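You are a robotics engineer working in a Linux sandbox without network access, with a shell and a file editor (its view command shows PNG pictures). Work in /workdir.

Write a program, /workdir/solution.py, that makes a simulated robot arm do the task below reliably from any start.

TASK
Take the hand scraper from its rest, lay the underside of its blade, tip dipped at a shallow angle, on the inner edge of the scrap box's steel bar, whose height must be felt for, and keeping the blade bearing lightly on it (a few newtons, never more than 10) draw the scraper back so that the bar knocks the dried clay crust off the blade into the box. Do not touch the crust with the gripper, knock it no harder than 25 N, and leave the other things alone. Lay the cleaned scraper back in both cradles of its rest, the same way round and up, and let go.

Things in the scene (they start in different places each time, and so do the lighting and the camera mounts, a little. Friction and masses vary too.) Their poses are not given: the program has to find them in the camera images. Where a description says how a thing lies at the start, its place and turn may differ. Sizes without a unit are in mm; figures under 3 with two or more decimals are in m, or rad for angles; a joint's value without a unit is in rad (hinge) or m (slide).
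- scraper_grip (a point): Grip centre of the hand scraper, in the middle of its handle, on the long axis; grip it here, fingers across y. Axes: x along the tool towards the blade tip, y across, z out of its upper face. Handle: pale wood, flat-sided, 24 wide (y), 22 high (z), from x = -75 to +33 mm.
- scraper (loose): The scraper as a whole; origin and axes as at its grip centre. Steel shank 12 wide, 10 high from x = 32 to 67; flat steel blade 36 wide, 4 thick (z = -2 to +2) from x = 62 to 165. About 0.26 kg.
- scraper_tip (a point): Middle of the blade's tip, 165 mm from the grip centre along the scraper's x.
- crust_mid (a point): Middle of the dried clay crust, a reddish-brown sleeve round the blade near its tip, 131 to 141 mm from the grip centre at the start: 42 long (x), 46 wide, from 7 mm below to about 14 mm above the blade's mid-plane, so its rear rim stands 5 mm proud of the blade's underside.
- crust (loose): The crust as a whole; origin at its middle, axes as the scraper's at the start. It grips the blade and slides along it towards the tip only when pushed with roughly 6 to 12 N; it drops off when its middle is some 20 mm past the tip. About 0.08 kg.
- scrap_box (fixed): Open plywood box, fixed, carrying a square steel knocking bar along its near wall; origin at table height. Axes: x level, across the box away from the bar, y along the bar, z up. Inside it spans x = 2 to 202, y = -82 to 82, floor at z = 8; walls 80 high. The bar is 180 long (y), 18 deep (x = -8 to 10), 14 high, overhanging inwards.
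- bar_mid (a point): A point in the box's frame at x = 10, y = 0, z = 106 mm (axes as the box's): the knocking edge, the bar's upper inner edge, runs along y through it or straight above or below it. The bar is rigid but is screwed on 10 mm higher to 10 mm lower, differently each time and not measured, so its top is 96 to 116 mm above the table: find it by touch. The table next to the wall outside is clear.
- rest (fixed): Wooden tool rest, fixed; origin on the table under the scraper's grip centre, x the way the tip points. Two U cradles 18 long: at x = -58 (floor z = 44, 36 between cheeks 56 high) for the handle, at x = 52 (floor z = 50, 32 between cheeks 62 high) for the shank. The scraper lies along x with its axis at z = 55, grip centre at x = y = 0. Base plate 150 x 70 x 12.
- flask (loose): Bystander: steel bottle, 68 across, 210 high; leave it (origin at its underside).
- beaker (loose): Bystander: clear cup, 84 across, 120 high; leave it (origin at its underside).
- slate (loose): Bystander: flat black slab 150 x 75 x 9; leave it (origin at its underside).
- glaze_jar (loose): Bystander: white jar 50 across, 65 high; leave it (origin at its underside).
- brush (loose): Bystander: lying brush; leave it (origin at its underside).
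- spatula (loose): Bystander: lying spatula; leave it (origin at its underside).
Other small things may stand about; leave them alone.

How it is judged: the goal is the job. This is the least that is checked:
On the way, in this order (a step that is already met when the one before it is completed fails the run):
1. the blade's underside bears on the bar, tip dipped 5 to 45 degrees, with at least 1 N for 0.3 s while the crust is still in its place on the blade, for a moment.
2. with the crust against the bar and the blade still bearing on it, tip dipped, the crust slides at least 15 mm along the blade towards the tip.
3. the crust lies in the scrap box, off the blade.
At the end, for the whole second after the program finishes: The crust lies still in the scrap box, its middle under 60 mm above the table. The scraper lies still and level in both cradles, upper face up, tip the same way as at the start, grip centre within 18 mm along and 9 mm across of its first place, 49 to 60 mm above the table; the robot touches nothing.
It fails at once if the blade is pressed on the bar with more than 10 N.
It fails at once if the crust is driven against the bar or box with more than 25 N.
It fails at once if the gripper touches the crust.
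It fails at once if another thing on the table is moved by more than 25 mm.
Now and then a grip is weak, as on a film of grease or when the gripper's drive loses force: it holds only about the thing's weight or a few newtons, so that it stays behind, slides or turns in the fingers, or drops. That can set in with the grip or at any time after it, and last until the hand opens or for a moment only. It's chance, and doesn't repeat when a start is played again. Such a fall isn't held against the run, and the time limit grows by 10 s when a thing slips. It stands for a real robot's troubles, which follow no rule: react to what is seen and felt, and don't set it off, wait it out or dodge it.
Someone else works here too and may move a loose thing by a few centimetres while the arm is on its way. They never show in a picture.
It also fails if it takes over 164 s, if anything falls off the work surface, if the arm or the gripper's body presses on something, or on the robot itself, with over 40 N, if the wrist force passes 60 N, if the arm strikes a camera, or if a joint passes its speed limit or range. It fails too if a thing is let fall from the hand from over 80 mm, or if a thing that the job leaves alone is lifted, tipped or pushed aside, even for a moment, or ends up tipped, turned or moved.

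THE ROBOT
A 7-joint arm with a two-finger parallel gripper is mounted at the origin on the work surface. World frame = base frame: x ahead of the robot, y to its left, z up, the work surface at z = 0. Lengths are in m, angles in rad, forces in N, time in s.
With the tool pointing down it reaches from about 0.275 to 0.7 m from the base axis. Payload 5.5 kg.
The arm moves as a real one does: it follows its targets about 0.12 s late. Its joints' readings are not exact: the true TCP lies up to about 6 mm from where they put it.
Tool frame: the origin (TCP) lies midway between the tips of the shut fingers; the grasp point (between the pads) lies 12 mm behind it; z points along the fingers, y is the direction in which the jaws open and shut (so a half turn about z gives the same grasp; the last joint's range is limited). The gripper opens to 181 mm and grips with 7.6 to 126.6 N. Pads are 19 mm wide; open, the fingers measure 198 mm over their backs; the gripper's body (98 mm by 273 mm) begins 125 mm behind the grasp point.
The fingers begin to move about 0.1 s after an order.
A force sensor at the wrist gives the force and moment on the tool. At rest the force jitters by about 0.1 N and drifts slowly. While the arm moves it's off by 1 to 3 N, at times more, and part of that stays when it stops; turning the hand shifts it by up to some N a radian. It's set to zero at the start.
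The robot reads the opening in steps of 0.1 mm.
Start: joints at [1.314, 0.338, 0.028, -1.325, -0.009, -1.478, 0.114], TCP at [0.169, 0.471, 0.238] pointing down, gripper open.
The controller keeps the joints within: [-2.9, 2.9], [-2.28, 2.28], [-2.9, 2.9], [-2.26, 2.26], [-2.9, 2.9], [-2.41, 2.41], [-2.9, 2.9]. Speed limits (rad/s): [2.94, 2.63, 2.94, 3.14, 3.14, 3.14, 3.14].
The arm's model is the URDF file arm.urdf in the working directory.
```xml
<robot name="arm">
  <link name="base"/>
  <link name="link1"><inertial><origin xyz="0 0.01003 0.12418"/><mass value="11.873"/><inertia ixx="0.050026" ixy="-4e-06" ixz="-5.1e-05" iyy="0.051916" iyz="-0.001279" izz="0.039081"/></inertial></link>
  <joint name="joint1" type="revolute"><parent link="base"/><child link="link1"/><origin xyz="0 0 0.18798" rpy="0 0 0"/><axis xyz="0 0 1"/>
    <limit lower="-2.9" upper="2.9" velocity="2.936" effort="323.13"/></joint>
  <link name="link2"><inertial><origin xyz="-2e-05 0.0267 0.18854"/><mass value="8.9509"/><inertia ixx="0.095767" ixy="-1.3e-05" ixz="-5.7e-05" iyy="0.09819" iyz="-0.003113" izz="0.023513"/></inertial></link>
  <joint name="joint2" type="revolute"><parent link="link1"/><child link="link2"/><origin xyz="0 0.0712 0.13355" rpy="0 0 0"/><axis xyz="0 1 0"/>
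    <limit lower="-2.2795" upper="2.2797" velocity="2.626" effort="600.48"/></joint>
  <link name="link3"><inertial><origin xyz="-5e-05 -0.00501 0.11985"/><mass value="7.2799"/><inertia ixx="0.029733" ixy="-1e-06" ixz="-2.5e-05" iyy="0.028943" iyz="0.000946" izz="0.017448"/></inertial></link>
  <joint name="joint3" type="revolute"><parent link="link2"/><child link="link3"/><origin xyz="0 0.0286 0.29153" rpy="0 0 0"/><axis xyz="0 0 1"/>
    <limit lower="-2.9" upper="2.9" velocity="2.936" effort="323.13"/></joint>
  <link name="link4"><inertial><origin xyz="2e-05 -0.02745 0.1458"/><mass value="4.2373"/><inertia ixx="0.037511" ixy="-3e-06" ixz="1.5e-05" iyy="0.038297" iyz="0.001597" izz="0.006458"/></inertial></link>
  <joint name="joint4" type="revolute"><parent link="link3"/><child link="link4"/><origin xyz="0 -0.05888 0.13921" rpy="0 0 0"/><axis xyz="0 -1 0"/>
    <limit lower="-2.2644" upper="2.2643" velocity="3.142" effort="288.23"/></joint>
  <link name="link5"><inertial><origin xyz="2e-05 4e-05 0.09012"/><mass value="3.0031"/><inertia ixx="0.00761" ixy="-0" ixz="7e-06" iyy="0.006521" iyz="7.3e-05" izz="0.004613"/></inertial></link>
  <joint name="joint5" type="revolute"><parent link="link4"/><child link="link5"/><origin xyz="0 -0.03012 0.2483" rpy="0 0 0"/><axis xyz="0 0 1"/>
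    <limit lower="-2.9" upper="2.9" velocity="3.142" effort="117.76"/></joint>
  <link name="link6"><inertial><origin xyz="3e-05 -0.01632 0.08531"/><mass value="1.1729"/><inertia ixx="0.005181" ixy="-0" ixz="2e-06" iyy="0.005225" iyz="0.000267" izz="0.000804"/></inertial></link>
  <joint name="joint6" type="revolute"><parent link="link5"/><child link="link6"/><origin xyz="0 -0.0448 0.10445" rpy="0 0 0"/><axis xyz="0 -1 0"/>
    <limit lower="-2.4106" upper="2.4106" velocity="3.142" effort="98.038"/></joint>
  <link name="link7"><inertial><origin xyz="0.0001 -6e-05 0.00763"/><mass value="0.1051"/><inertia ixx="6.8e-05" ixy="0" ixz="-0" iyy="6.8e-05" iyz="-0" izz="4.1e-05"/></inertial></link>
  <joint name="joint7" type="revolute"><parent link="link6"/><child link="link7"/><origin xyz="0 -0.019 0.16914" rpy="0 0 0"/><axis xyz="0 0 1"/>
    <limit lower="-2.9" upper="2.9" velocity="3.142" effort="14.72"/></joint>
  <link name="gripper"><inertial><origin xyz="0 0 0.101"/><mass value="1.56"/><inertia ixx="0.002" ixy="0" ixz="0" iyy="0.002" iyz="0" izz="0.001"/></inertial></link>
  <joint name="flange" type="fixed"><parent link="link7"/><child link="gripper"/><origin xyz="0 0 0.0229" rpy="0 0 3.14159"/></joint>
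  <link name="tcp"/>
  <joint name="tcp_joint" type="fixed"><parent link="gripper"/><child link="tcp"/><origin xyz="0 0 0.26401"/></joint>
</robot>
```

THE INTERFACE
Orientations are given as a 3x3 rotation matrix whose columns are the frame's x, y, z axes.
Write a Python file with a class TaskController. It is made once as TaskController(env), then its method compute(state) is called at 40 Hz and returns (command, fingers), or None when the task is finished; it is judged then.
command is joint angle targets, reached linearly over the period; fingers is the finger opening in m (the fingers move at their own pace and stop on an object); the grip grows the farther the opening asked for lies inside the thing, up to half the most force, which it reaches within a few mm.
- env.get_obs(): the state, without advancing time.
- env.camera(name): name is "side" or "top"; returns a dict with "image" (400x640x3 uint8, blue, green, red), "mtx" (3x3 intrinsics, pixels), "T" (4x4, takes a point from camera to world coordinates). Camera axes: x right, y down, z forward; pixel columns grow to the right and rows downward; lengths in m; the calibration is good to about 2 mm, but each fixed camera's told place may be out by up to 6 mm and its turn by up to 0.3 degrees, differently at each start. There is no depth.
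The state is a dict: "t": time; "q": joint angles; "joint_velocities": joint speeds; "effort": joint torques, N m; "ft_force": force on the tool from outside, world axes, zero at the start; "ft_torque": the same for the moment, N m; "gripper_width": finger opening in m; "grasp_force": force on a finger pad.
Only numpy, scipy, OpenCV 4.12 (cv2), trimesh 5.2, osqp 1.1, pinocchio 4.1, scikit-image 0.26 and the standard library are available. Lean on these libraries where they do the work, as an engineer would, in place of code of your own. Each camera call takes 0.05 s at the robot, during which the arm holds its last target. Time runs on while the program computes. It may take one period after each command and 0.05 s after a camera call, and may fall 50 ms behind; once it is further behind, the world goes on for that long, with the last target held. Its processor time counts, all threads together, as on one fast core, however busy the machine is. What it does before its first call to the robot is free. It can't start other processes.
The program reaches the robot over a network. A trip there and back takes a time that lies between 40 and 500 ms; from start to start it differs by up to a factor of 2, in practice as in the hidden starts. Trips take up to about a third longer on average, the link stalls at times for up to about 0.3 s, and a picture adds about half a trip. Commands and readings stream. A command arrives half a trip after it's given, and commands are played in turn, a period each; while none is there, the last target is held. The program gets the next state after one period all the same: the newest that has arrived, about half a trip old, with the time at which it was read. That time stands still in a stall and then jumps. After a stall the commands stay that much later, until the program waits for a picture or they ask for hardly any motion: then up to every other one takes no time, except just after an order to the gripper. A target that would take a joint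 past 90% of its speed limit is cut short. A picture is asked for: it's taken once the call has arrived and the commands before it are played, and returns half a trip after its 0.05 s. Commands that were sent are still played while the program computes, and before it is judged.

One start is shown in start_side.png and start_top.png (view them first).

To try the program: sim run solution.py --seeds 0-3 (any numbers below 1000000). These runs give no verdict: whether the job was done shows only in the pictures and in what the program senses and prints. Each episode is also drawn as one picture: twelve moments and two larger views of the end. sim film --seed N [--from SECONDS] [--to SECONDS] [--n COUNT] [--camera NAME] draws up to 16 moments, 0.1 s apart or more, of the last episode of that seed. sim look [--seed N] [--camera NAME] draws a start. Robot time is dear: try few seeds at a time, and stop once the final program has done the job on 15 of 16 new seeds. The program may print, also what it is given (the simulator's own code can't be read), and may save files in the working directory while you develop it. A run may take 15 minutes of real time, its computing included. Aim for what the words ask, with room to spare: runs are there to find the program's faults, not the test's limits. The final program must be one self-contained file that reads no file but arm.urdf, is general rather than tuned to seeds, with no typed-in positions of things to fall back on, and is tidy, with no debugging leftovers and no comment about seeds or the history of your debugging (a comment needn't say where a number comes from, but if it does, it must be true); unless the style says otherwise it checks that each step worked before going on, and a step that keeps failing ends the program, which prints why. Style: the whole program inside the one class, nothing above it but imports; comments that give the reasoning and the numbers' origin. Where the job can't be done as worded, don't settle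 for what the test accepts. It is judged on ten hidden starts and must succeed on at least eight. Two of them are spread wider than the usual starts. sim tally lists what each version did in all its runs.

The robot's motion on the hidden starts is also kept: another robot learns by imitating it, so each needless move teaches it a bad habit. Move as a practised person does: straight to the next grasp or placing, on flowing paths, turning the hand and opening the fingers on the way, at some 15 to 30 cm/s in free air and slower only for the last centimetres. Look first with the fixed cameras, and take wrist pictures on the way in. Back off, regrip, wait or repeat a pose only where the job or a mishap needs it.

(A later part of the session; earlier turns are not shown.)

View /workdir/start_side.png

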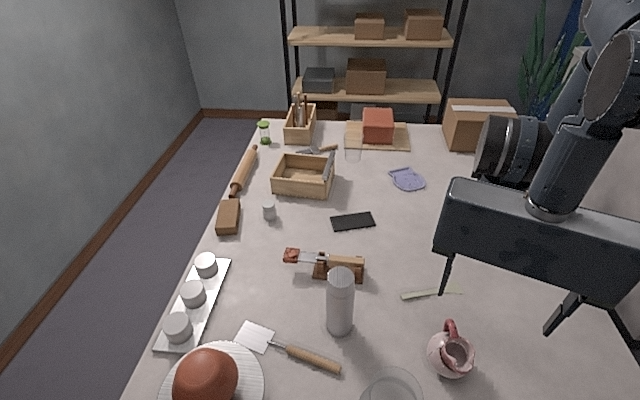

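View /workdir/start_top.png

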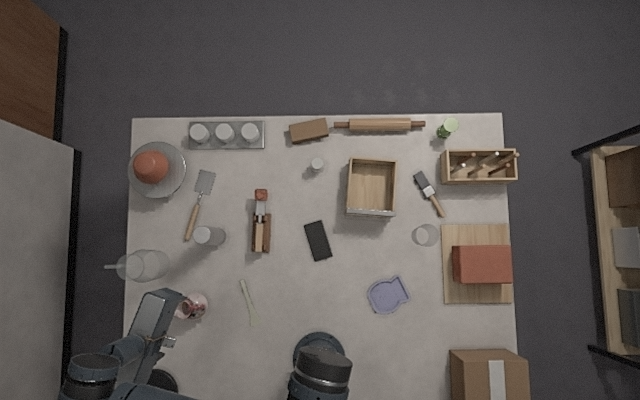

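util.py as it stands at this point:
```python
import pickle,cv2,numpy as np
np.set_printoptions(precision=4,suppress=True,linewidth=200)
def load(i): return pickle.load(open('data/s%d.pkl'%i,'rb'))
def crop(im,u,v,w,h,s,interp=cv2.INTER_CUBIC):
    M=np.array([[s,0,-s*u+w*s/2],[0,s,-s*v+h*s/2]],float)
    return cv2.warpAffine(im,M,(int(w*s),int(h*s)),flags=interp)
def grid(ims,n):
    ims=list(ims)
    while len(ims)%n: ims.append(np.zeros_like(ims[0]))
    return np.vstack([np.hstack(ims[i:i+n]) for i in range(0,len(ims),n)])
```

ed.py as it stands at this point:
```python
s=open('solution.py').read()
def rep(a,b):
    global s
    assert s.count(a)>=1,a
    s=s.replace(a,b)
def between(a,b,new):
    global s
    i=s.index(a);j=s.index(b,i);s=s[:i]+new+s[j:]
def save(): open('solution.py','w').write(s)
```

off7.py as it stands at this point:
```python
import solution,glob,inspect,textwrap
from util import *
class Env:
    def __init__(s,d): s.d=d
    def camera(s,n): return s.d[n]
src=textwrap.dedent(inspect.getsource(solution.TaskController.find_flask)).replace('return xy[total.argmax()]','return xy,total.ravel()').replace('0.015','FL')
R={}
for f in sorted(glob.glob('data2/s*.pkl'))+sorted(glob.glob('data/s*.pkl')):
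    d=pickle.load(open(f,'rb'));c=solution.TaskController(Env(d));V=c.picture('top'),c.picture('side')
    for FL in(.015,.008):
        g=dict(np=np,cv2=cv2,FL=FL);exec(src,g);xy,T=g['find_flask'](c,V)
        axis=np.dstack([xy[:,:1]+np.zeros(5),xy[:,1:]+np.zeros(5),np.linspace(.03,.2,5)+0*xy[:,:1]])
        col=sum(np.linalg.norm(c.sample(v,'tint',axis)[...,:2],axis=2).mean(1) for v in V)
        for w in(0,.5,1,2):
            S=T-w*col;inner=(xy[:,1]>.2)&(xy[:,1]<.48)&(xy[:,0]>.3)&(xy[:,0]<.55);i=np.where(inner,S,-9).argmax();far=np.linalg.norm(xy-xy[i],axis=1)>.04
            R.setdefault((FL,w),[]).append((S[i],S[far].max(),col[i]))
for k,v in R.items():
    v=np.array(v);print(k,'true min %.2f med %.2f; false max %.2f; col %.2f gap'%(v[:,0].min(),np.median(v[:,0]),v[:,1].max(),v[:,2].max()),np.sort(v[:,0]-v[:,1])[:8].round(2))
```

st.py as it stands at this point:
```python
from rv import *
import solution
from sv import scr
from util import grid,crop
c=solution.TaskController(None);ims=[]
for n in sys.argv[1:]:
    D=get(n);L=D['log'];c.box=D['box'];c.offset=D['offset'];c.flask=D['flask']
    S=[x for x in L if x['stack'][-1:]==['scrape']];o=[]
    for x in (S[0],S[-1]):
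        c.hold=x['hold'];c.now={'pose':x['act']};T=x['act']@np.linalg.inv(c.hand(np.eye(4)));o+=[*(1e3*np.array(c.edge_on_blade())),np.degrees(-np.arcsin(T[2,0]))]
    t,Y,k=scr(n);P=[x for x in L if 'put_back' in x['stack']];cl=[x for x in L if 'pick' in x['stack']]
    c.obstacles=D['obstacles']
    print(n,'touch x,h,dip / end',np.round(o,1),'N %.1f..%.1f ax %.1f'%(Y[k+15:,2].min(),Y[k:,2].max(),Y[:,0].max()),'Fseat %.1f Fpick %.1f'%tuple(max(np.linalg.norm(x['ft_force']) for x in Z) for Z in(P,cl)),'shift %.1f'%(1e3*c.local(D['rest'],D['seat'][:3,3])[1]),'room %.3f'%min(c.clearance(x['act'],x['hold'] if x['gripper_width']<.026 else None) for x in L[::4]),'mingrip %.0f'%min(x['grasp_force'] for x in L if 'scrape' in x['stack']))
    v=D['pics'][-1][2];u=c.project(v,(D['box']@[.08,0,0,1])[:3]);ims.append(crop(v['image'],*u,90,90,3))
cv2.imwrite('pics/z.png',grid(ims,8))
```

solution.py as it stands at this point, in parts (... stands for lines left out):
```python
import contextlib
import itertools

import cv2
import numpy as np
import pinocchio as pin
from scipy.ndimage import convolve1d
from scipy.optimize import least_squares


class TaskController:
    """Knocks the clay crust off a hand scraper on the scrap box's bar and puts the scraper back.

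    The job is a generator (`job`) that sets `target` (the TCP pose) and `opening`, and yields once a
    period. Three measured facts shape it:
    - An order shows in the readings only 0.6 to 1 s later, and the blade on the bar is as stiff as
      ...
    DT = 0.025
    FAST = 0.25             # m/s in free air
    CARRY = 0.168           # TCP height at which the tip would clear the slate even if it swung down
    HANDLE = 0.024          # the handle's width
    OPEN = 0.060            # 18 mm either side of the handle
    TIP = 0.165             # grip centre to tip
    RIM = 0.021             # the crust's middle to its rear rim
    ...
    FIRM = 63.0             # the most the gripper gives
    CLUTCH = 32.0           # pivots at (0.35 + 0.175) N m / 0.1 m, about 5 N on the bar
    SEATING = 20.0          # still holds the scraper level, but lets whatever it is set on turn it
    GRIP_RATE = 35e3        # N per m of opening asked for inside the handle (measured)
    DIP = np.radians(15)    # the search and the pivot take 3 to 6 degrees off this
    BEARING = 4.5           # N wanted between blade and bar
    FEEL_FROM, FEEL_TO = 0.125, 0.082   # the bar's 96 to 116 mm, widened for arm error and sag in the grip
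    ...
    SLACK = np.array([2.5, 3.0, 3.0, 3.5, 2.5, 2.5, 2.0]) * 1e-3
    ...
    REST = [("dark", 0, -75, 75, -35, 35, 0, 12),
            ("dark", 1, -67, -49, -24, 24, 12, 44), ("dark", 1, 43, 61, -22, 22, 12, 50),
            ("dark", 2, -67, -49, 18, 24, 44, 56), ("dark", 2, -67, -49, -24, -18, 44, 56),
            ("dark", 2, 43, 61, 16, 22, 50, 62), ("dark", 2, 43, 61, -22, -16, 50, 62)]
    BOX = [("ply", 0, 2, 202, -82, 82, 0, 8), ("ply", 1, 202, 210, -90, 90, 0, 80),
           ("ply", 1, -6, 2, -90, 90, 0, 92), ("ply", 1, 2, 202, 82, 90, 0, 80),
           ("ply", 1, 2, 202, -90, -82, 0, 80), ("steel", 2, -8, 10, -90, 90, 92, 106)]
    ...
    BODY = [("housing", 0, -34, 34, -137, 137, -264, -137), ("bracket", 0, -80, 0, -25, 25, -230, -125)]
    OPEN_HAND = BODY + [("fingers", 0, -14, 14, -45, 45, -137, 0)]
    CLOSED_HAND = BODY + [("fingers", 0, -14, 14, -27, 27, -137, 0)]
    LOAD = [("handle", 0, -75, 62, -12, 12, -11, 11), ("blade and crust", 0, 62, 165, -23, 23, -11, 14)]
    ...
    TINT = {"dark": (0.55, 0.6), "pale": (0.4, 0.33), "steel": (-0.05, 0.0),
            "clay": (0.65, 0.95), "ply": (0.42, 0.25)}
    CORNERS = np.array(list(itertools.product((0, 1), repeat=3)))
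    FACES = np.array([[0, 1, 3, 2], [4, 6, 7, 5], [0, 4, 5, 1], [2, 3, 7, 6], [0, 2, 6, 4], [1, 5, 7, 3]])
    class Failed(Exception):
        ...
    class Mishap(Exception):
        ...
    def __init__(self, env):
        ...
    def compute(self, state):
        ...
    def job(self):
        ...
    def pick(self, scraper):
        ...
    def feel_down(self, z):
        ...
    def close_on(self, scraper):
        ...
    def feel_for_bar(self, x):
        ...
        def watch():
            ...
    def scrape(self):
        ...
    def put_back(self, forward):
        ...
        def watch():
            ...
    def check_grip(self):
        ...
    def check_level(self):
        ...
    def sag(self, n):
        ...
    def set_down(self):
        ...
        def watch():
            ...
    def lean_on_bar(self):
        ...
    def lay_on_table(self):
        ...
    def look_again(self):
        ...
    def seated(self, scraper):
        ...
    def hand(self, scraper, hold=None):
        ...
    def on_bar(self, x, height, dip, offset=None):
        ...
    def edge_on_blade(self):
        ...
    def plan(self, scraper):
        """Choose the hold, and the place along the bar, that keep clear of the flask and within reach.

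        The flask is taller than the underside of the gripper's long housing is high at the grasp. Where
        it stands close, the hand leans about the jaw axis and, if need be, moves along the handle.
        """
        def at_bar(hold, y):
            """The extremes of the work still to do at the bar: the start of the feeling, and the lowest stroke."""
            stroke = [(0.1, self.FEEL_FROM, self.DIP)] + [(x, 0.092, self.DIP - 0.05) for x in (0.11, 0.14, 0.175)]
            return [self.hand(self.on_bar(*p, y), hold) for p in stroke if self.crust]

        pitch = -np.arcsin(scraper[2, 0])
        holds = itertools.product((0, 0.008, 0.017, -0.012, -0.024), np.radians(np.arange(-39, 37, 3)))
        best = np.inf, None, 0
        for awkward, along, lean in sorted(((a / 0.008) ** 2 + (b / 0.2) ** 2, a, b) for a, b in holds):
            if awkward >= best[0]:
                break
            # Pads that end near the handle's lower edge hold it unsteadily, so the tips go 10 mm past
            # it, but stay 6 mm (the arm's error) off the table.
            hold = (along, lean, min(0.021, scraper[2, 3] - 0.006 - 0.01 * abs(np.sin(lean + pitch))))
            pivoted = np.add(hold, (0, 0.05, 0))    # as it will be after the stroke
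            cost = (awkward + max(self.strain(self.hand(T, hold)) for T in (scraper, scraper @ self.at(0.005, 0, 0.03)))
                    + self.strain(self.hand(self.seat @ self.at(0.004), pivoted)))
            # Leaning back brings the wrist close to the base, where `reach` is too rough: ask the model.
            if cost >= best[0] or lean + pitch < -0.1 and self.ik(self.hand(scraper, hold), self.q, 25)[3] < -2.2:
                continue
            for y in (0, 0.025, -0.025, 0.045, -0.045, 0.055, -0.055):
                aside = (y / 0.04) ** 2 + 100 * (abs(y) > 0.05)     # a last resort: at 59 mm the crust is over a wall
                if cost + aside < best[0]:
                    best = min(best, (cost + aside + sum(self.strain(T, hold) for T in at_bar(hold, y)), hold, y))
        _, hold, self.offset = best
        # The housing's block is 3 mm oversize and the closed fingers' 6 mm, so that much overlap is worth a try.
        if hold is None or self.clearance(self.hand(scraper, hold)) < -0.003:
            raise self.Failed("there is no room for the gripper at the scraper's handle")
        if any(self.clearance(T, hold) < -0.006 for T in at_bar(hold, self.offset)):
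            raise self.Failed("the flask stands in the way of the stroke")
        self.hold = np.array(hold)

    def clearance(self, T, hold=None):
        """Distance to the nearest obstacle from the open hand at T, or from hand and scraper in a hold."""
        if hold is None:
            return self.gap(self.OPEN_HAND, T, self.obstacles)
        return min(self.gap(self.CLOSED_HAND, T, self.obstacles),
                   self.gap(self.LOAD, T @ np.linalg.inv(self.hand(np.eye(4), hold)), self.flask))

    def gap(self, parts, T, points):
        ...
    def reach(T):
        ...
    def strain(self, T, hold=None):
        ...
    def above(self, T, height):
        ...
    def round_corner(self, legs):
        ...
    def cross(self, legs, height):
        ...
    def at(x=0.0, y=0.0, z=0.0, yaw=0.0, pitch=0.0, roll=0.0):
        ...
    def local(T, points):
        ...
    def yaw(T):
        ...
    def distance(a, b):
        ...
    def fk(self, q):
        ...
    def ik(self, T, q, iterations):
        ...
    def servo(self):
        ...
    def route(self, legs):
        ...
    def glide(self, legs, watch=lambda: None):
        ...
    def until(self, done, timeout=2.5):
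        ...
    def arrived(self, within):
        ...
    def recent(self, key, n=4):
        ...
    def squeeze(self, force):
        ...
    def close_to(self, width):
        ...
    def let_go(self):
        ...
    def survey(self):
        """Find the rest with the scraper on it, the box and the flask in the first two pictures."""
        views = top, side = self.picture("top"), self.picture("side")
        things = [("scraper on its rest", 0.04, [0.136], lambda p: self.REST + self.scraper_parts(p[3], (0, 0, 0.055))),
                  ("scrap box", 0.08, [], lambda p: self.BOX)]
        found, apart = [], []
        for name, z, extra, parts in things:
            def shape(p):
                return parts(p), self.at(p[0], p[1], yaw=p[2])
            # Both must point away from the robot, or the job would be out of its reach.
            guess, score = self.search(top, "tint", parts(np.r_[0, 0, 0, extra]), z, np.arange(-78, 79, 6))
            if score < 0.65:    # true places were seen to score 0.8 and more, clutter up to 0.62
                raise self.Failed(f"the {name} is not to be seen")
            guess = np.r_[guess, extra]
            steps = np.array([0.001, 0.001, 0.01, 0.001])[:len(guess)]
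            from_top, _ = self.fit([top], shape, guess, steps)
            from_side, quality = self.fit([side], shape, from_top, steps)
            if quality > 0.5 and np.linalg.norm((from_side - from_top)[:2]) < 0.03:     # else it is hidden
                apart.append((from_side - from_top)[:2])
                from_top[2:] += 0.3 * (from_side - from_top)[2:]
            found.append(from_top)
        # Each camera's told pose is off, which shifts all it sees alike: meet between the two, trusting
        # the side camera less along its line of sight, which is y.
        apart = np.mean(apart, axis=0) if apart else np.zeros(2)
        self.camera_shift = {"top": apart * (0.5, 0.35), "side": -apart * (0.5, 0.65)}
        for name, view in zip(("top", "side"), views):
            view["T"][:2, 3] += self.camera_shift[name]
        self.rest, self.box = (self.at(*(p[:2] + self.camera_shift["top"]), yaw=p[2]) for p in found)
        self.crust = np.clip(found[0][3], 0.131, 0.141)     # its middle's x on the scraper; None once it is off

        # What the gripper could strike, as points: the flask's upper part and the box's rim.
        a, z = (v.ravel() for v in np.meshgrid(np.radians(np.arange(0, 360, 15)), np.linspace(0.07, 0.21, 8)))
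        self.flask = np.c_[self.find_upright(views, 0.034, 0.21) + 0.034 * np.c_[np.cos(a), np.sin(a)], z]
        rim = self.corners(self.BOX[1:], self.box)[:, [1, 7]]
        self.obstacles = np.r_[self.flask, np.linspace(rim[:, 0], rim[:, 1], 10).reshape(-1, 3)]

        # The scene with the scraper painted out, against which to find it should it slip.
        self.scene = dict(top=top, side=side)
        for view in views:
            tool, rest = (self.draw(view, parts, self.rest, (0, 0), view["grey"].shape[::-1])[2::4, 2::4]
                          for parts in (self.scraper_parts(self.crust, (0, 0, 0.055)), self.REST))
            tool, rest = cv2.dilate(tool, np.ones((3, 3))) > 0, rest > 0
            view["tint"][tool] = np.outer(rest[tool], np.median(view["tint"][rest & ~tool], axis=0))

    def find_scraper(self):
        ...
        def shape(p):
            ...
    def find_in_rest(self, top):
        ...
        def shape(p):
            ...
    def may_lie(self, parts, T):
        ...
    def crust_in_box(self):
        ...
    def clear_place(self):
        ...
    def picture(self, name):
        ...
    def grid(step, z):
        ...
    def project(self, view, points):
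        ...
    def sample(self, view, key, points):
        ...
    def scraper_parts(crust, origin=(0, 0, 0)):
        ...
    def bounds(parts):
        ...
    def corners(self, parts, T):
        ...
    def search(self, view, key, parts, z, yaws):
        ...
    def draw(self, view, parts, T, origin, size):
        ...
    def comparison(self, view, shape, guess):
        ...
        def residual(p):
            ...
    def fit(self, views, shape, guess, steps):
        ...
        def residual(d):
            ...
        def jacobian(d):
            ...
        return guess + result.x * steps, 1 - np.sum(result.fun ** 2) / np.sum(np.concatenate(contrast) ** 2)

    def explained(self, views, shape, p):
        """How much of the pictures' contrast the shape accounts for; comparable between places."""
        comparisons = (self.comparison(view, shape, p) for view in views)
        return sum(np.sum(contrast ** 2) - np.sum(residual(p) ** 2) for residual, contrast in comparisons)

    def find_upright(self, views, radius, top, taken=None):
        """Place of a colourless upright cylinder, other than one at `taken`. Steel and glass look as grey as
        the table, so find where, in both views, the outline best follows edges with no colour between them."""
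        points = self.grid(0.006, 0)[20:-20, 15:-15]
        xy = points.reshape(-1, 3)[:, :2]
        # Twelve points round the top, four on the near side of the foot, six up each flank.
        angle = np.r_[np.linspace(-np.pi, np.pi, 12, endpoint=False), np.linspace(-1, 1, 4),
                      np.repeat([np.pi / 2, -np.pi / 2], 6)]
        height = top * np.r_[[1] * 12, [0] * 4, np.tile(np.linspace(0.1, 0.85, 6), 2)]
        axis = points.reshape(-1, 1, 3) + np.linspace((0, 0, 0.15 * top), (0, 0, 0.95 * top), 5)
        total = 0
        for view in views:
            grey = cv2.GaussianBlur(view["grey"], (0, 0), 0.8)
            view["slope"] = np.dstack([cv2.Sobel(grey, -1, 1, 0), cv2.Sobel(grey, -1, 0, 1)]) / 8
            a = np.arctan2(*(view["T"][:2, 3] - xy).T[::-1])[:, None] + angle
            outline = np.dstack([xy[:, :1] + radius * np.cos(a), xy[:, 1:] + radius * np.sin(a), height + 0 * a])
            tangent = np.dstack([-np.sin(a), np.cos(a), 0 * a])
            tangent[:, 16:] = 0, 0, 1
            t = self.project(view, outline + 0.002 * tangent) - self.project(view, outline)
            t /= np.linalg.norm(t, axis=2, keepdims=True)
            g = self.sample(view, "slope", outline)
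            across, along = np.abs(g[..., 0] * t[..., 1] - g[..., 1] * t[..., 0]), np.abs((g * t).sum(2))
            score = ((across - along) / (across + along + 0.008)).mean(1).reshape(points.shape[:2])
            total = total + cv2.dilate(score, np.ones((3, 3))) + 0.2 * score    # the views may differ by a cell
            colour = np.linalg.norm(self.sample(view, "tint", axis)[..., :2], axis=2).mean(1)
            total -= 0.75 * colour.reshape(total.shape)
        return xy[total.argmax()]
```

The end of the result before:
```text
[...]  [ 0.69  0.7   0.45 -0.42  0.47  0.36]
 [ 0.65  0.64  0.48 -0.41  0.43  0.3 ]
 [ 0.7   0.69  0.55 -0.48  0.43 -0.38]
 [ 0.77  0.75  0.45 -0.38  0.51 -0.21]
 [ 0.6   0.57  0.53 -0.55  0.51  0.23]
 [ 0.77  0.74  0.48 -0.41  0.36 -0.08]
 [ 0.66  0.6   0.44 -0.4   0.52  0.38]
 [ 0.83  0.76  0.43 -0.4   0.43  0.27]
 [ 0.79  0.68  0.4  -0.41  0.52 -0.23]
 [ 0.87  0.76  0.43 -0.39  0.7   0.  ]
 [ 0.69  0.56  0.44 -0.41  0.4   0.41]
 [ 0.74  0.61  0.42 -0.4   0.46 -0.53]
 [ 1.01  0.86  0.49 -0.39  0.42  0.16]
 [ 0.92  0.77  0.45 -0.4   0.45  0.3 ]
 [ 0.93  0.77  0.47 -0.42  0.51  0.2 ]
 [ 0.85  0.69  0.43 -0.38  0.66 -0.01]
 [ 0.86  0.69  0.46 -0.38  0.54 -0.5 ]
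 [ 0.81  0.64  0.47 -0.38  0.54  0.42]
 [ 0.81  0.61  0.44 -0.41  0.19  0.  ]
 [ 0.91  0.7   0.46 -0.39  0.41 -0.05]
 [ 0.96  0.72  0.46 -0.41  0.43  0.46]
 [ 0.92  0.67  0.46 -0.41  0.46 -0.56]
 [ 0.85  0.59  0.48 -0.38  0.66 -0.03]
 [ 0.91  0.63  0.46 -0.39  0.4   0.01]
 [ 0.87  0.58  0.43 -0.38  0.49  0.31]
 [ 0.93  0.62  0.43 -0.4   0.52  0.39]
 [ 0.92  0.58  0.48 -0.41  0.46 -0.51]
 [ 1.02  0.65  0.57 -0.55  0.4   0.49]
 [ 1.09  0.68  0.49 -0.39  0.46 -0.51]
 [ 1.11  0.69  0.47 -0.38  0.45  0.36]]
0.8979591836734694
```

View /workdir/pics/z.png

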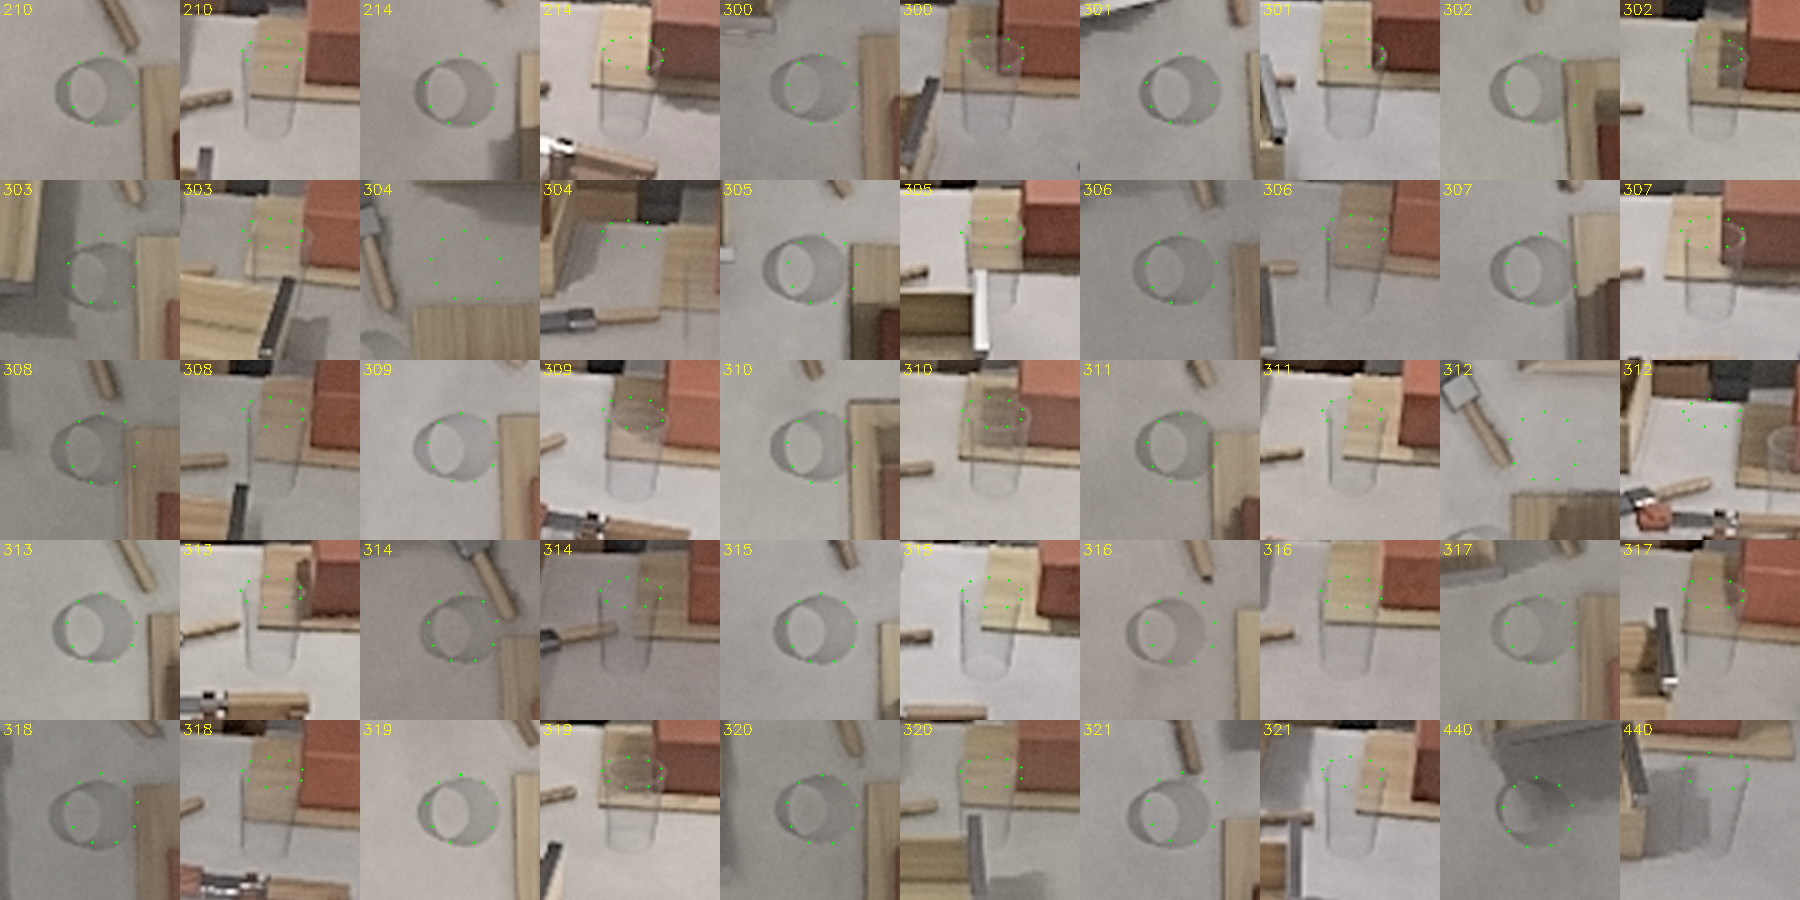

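```bash
cd /workdir && cat > off10.py <<'EOF'
import solution,glob,sys
from util import *
class Env:
    def __init__(s,d): s.d=d
    def camera(s,n): return s.d[n]
def maps(self,views,foot,radius,top,full):
    points=self.grid(.006,0)[20:-20,15:-15];xy=points.reshape(-1,3)[:,:2]
    fa=np.linspace(-np.pi,np.pi,8,endpoint=False) if full else np.linspace(-1,1,4)
    angle=np.r_[np.linspace(-np.pi,np.pi,12,endpoint=False),fa,np.repeat([np.pi/2,-np.pi/2],6)]
    up=np.r_[[1]*12,[0]*len(fa),np.tile(np.linspace(.1,.85,6),2)];r=foot+(radius-foot)*up;o=[]
    axis=points.reshape(-1,1,3)+np.linspace((0,0,.15*top),(0,0,.95*top),5)
    for view in views:
        grey=cv2.GaussianBlur(view['grey'],(0,0),.8);view['slope']=np.dstack([cv2.Sobel(grey,-1,1,0),cv2.Sobel(grey,-1,0,1)])/8
        a=np.arctan2(*(view['T'][:2,3]-xy).T[::-1])[:,None]+angle
        outline=np.dstack([xy[:,:1]+r*np.cos(a),xy[:,1:]+r*np.sin(a),top*up+0*a]);tg=np.dstack([-np.sin(a),np.cos(a),0*a]);tg[:,-12:]=0,0,1
        t=self.project(view,outline+.002*tg)-self.project(view,outline);t/=np.linalg.norm(t,axis=2,keepdims=True);g=self.sample(view,'slope',outline)
        ac,al=np.abs(g[...,0]*t[...,1]-g[...,1]*t[...,0]),np.abs((g*t).sum(2));s=((ac-al)/(ac+al+.008)).mean(1).reshape(points.shape[:2])
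        o+=[(cv2.dilate(s,np.ones((3,3)))+.2*s).ravel(),np.linalg.norm(self.sample(view,'tint',axis)[...,:2],axis=2).mean(1)]
    return xy,o
R={}
for f in sorted(glob.glob('data2/s*.pkl')):
    d=pickle.load(open(f,'rb'));c=solution.TaskController(Env(d));V=c.picture('top'),c.picture('side');fl=c.find_upright(V,.034,.21)
    for foot,full in((.030,0),(.030,1),(.027,1)):
        xy,(st,ct,ss,cs)=maps(c,V,foot,.041,.12,full)
        for k,S in dict(a=st+ss-.75*(ct+cs),b=st+ss-1.5*ct,c=st+ss-1.5*np.minimum(ct,cs),d=1.4*st+.6*ss-1.5*ct).items():
            S[np.linalg.norm(xy-fl,axis=1)<.07]=-9
            inner=(xy[:,1]<-.25)&(xy[:,1]>-.46)&(xy[:,0]>.3)&(xy[:,0]<.52);i=np.where(inner,S,-9).argmax();j=np.where(np.linalg.norm(xy-xy[i],axis=1)>.04,S,-9).argmax()
            R.setdefault((foot,full,k),[]).append((S[i],S[j]))
for k,v in R.items():
    v=np.array(v);print(k,'true p5 %.2f med %.2f; false max %.2f; gap'%(np.percentile(v[:,0],5),np.median(v[:,0]),v[:,1].max()),np.sort(v[:,0]-v[:,1])[:10].round(2))
EOF
python off10.py
```

```text
(0.03, 0, 'a') true p5 0.56 med 0.75; false max 1.16; gap [-0.73 -0.37 -0.19 -0.17 -0.17 -0.15 -0.15 -0.13 -0.13 -0.12]
(0.03, 0, 'b') true p5 0.68 med 0.85; false max 1.18; gap [-0.75 -0.38 -0.21 -0.07 -0.04 -0.02 -0.01  0.    0.01  0.01]
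(0.03, 0, 'c') true p5 0.68 med 0.85; false max 1.18; gap [-0.75 -0.38 -0.21 -0.08 -0.04 -0.02 -0.01 -0.01  0.    0.01]
(0.03, 0, 'd') true p5 0.77 med 0.96; false max 1.23; gap [-0.69 -0.41 -0.14 -0.07 -0.01  0.01  0.01  0.01  0.02  0.02]
(0.03, 1, 'a') true p5 0.50 med 0.71; false max 1.04; gap [-0.61 -0.29 -0.25 -0.19 -0.16 -0.16 -0.15 -0.14 -0.14 -0.13]
(0.03, 1, 'b') true p5 0.60 med 0.82; false max 1.07; gap [-0.63 -0.28 -0.16 -0.15 -0.05 -0.02 -0.02 -0.01 -0.01 -0.  ]
(0.03, 1, 'c') true p5 0.60 med 0.82; false max 1.07; gap [-0.63 -0.28 -0.16 -0.16 -0.05 -0.02 -0.02 -0.01 -0.01 -0.01]
(0.03, 1, 'd') true p5 0.71 med 0.93; false max 1.13; gap [-0.58 -0.3  -0.09 -0.08 -0.05 -0.04  0.01  0.01  0.02  0.03]
(0.027, 1, 'a') true p5 0.47 med 0.69; false max 0.92; gap [-0.57 -0.25 -0.22 -0.22 -0.21 -0.2  -0.15 -0.14 -0.14 -0.13]
(0.027, 1, 'b') true p5 0.59 med 0.78; false max 0.95; gap [-0.59 -0.25 -0.16 -0.13 -0.09 -0.04 -0.03 -0.03 -0.03 -0.03]
(0.027, 1, 'c') true p5 0.59 med 0.78; false max 0.95; gap [-0.59 -0.25 -0.16 -0.14 -0.09 -0.04 -0.04 -0.03 -0.03 -0.03]
(0.027, 1, 'd') true p5 0.67 med 0.88; false max 0.96; gap [-0.51 -0.29 -0.13 -0.07 -0.04 -0.03 -0.02  0.    0.    0.01]
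```

```bash
cd /workdir && python - <<'EOF'
s=open('off10.py').read()
s=s[:s.index('R={}')]+'''R={}
for f in sorted(glob.glob('data2/s*.pkl')):
    d=pickle.load(open(f,'rb'));c=solution.TaskController(Env(d));c.survey();V=c.scene['top'],c.scene['side'];fl=c.flask[:,:2].mean(0)
    xy,(st,ct,ss,cs)=maps(c,V,.034,.034,.21,0);S=st+ss-1.5*ct;i=S.argmax();R.setdefault('flask',[]).append((S[np.linalg.norm(xy-fl,axis=1)<.02].max(),S[np.linalg.norm(xy-fl,axis=1)>.04].max()))
    P=np.c_[xy,0*xy[:,0]];l=c.local(c.rest,P);b=c.local(c.box,P)
    mask=(np.linalg.norm(xy-fl,axis=1)<.07)|((abs(l[:,1])<.08)&(abs(l[:,0]-.045)<.15))|((abs(b[:,1])<.12)&(abs(b[:,0]-.102)<.14))
    for foot,top in((.042,.042),(.034,.042),(.036,.044),(.033,.044)):
        xy,(st,ct,ss,cs)=maps(c,V,foot,top,.12,0)
        for k,S in dict(b=st+ss-1.5*ct,d=1.4*st+.6*ss-1.5*ct).items():
            S[mask]=-9
            inner=(xy[:,1]<-.25)&(xy[:,1]>-.46)&(xy[:,0]>.3)&(xy[:,0]<.52);i=np.where(inner,S,-9).argmax();j=np.where(np.linalg.norm(xy-xy[i],axis=1)>.04,S,-9).argmax()
            R.setdefault((foot,top,k),[]).append((S[i],S[j]))
'''+s[s.index('for k,v in R.items'):]
open('off10.py','w').write(s)
EOF
python off10.py
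```

```text
flask true p5 0.92 med 1.10; false max 0.91; gap [0.01 0.12 0.19 0.19 0.21 0.25 0.25 0.25 0.27 0.28]
(0.042, 0.042, 'b') true p5 0.75 med 0.97; false max 1.32; gap [-0.87 -0.44 -0.06  0.01  0.03  0.06  0.08  0.08  0.09  0.1 ]
(0.042, 0.042, 'd') true p5 0.88 med 1.13; false max 1.35; gap [-1.03 -0.42  0.02  0.03  0.05  0.09  0.1   0.11  0.15  0.15]
(0.034, 0.042, 'b') true p5 0.73 med 0.92; false max 1.45; gap [-1.04 -0.34 -0.06 -0.05 -0.02 -0.02  0.01  0.01  0.06  0.07]
(0.034, 0.042, 'd') true p5 0.84 med 1.04; false max 1.49; gap [-1.19 -0.4  -0.07 -0.03 -0.02 -0.    0.02  0.02  0.03  0.06]
(0.036, 0.044, 'b') true p5 0.77 med 0.97; false max 1.47; gap [-1.03 -0.37 -0.06 -0.03 -0.01  0.01  0.02  0.05  0.07  0.1 ]
(0.036, 0.044, 'd') true p5 0.88 med 1.10; false max 1.49; gap [-1.17 -0.43 -0.05 -0.01 -0.01  0.02  0.03  0.06  0.14  0.15]
(0.033, 0.044, 'b') true p5 0.70 med 0.92; false max 1.45; gap [-1.02 -0.35 -0.09 -0.09 -0.08 -0.    0.02  0.03  0.05  0.07]
(0.033, 0.044, 'd') true p5 0.81 med 1.04; false max 1.48; gap [-1.17 -0.41 -0.11 -0.06 -0.04  0.    0.    0.03  0.06  0.08]
```

```bash
cd /workdir && cat > e13.py <<'EOF'
from ed import *
rep('''    def find_upright(self, views, radius, top, taken=None):
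        """Place of a colourless upright cylinder, other than one at `taken`. Steel and glass look as grey as
        the table, so find where, in both views, the outline best follows edges with no colour between them."""
''','''    def find_upright(self, views, weights, radius, top, taken):
        """Points on the upper part of a colourless cylinder that stands clear of the `taken` points.

        Steel and glass look as grey as the table, so find where the outline best follows edges with no
        colour between them. Each view has a weight.
        """
''')
rep('''        for view in views:
            grey = cv2.GaussianBlur''','''        for view, weight in zip(views, weights):
            grey = cv2.GaussianBlur''')
between('''            total = total + cv2.dilate(score''','''        return xy[total.argmax()]''','''            score = cv2.dilate(score, np.ones((3, 3))) + 0.2 * score    # the views may differ by a cell
            colour = np.linalg.norm(self.sample(view, "tint", axis)[..., :2], axis=2).mean(1)
            total = total + weight * (score.ravel() - 0.75 * colour)
        total[KDTree(taken[:, :2]).query(xy, distance_upper_bound=radius)[0] < radius] = -np.inf
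        a, z = (v.ravel() for v in np.meshgrid(np.radians(np.arange(0, 360, 15)), np.arange(top, 0.069, -0.02)))
''')
rep("        return xy[total.argmax()]","        return np.c_[xy[total.argmax()] + radius * np.c_[np.cos(a), np.sin(a)], z]")
rep("from scipy.optimize import least_squares\n","from scipy.optimize import least_squares\nfrom scipy.spatial import KDTree\n")
between('''        # What the gripper could strike''','''        # The scene with the scraper painted''','''        # What the hand could strike, as points: the box's rim and the two tall bystanders. The beaker
        # hardly shows from the side.
        rim = self.corners(self.BOX[1:], self.box)[:, [1, 7]]
        rim = np.linspace(rim[:, 0], rim[:, 1], 10).reshape(-1, 3)
        taken = np.r_[rim, self.corners(self.REST + self.scraper_parts(self.crust), self.rest).reshape(-1, 3)]
        flask = self.find_upright(views, (1, 1), 0.034, 0.21, taken)
        self.bystanders = np.r_[flask, self.find_upright(views, (1.5, 0.5), 0.042, 0.12, np.r_[taken, flask])]
        self.obstacles = np.r_[self.bystanders, rim]

''')
rep("self.flask))","self.bystanders))")
rep("the box and the flask in the first two pictures","the box, the flask and the beaker in the first two pictures")
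rep("that keep clear of the flask and within reach","that keep clear of obstacles and within reach")
rep('"the flask stands in the way of the stroke"','"the flask or the beaker stands in the way of the stroke"')
save()
EOF
python e13.py; cat > off11.py <<'EOF'
import solution,glob,sys,time
from util import *
class Env:
    def __init__(s,d): s.d=d
    def camera(s,n): return s.d[n]
ims=[]
for f in sorted(glob.glob('data2/s*.pkl'))+sorted(glob.glob('data/s*.pkl')):
    d=pickle.load(open(f,'rb'));c=solution.TaskController(Env(d));t=time.process_time();r=c.compute(d['obs']);t=time.process_time()-t
    fl,bk=c.bystanders[:192].mean(0),c.bystanders[192:].mean(0)
    odd=not(.38<fl[0]<.51 and .33<fl[1]<.46) or not(.38<bk[0]<.52 and -.45<bk[1]<-.35)
    h,o=c.hold.copy(),c.offset;B=c.obstacles;c.bystanders=c.bystanders[:192];c.obstacles=np.r_[B[:192],B[-50:]];c.plan(c.seat)
    if odd or o!=c.offset or abs(h-c.hold).max()>0 or r is None:
        print(f[-7:-4],fl[:2],bk[:2],'in box',c.local(c.box,bk)[:2],h,o,'without',c.hold,c.offset,'%.1f'%t)
        im=d['top']['image'].copy()
        for u in c.project(c.scene['top'],np.r_[B[:24:2],B[192:216:2]]): cv2.circle(im,tuple(np.round(u).astype(int)),0,(0,255,0),-1)
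        im=im[110:330,130:530].copy();cv2.putText(im,f[-7:-4],(2,14),0,.5,(0,255,255));ims.append(im)
cv2.imwrite('pics/z.png',grid(ims,4))
EOF
python off11.py
```

View /workdir/pics/z.png

```text
307 [0.35  0.254] [ 0.434 -0.4  ] in box [-0.1858 -0.6675] [ 0.017  -0.0524  0.021 ] 0.055 without [ 0.017  -0.0524  0.021 ] 0.055 2.7
312 [0.458 0.356] [ 0.416 -0.022] in box [ 0.0082 -0.1986] [0.    0.    0.021] -0.025 without [0.    0.    0.021] -0.025 1.8
322 [0.446 0.362] [ 0.572 -0.514] in box [ 0.1493 -0.1562] [0.    0.    0.021] 0 without [0.    0.    0.021] 0 1.5
325 [0.476 0.428] [ 0.566 -0.568] in box [ 0.011  -0.7613] [0.    0.    0.021] 0 without [0.    0.    0.021] 0 1.7
336 [0.428 0.41 ] [ 0.416 -0.232] in box [-0.0524  0.0166] [ 0.     -0.0524  0.021 ] -0.055 without [0.    0.    0.021] 0 2.2
341 [0.416 0.416] [0.248 0.416] in box [-0.1199  0.7343] [0.    0.    0.021] 0 without [0.    0.    0.021] 0 2.2
406 [0.41  0.254] [ 0.464 -0.406] in box [ 0.0123 -0.6344] [ 0.     -0.1571  0.021 ] -0.055 without [ 0.     -0.2094  0.021 ] -0.055 3.3
440 [0.47  0.422] [ 0.332 -0.262] in box [-0.0932  0.0617] [-0.024  -0.3142  0.021 ] -0.045 without [-0.024  -0.3142  0.021 ] 0 1.5
/s2 [0.428 0.392] [0.5   0.362] in box [-0.0473  0.067 ] [ 0.     -0.0524  0.021 ] -0.025 without [ 0.     -0.0524  0.021 ] -0.025 1.8
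/s9 [0.458 0.398] [0.368 0.02 ] in box [-0.0302  0.2776] [0.017  0.3665 0.021 ] 0 without [0.017  0.3665 0.021 ] 0 2.7
```

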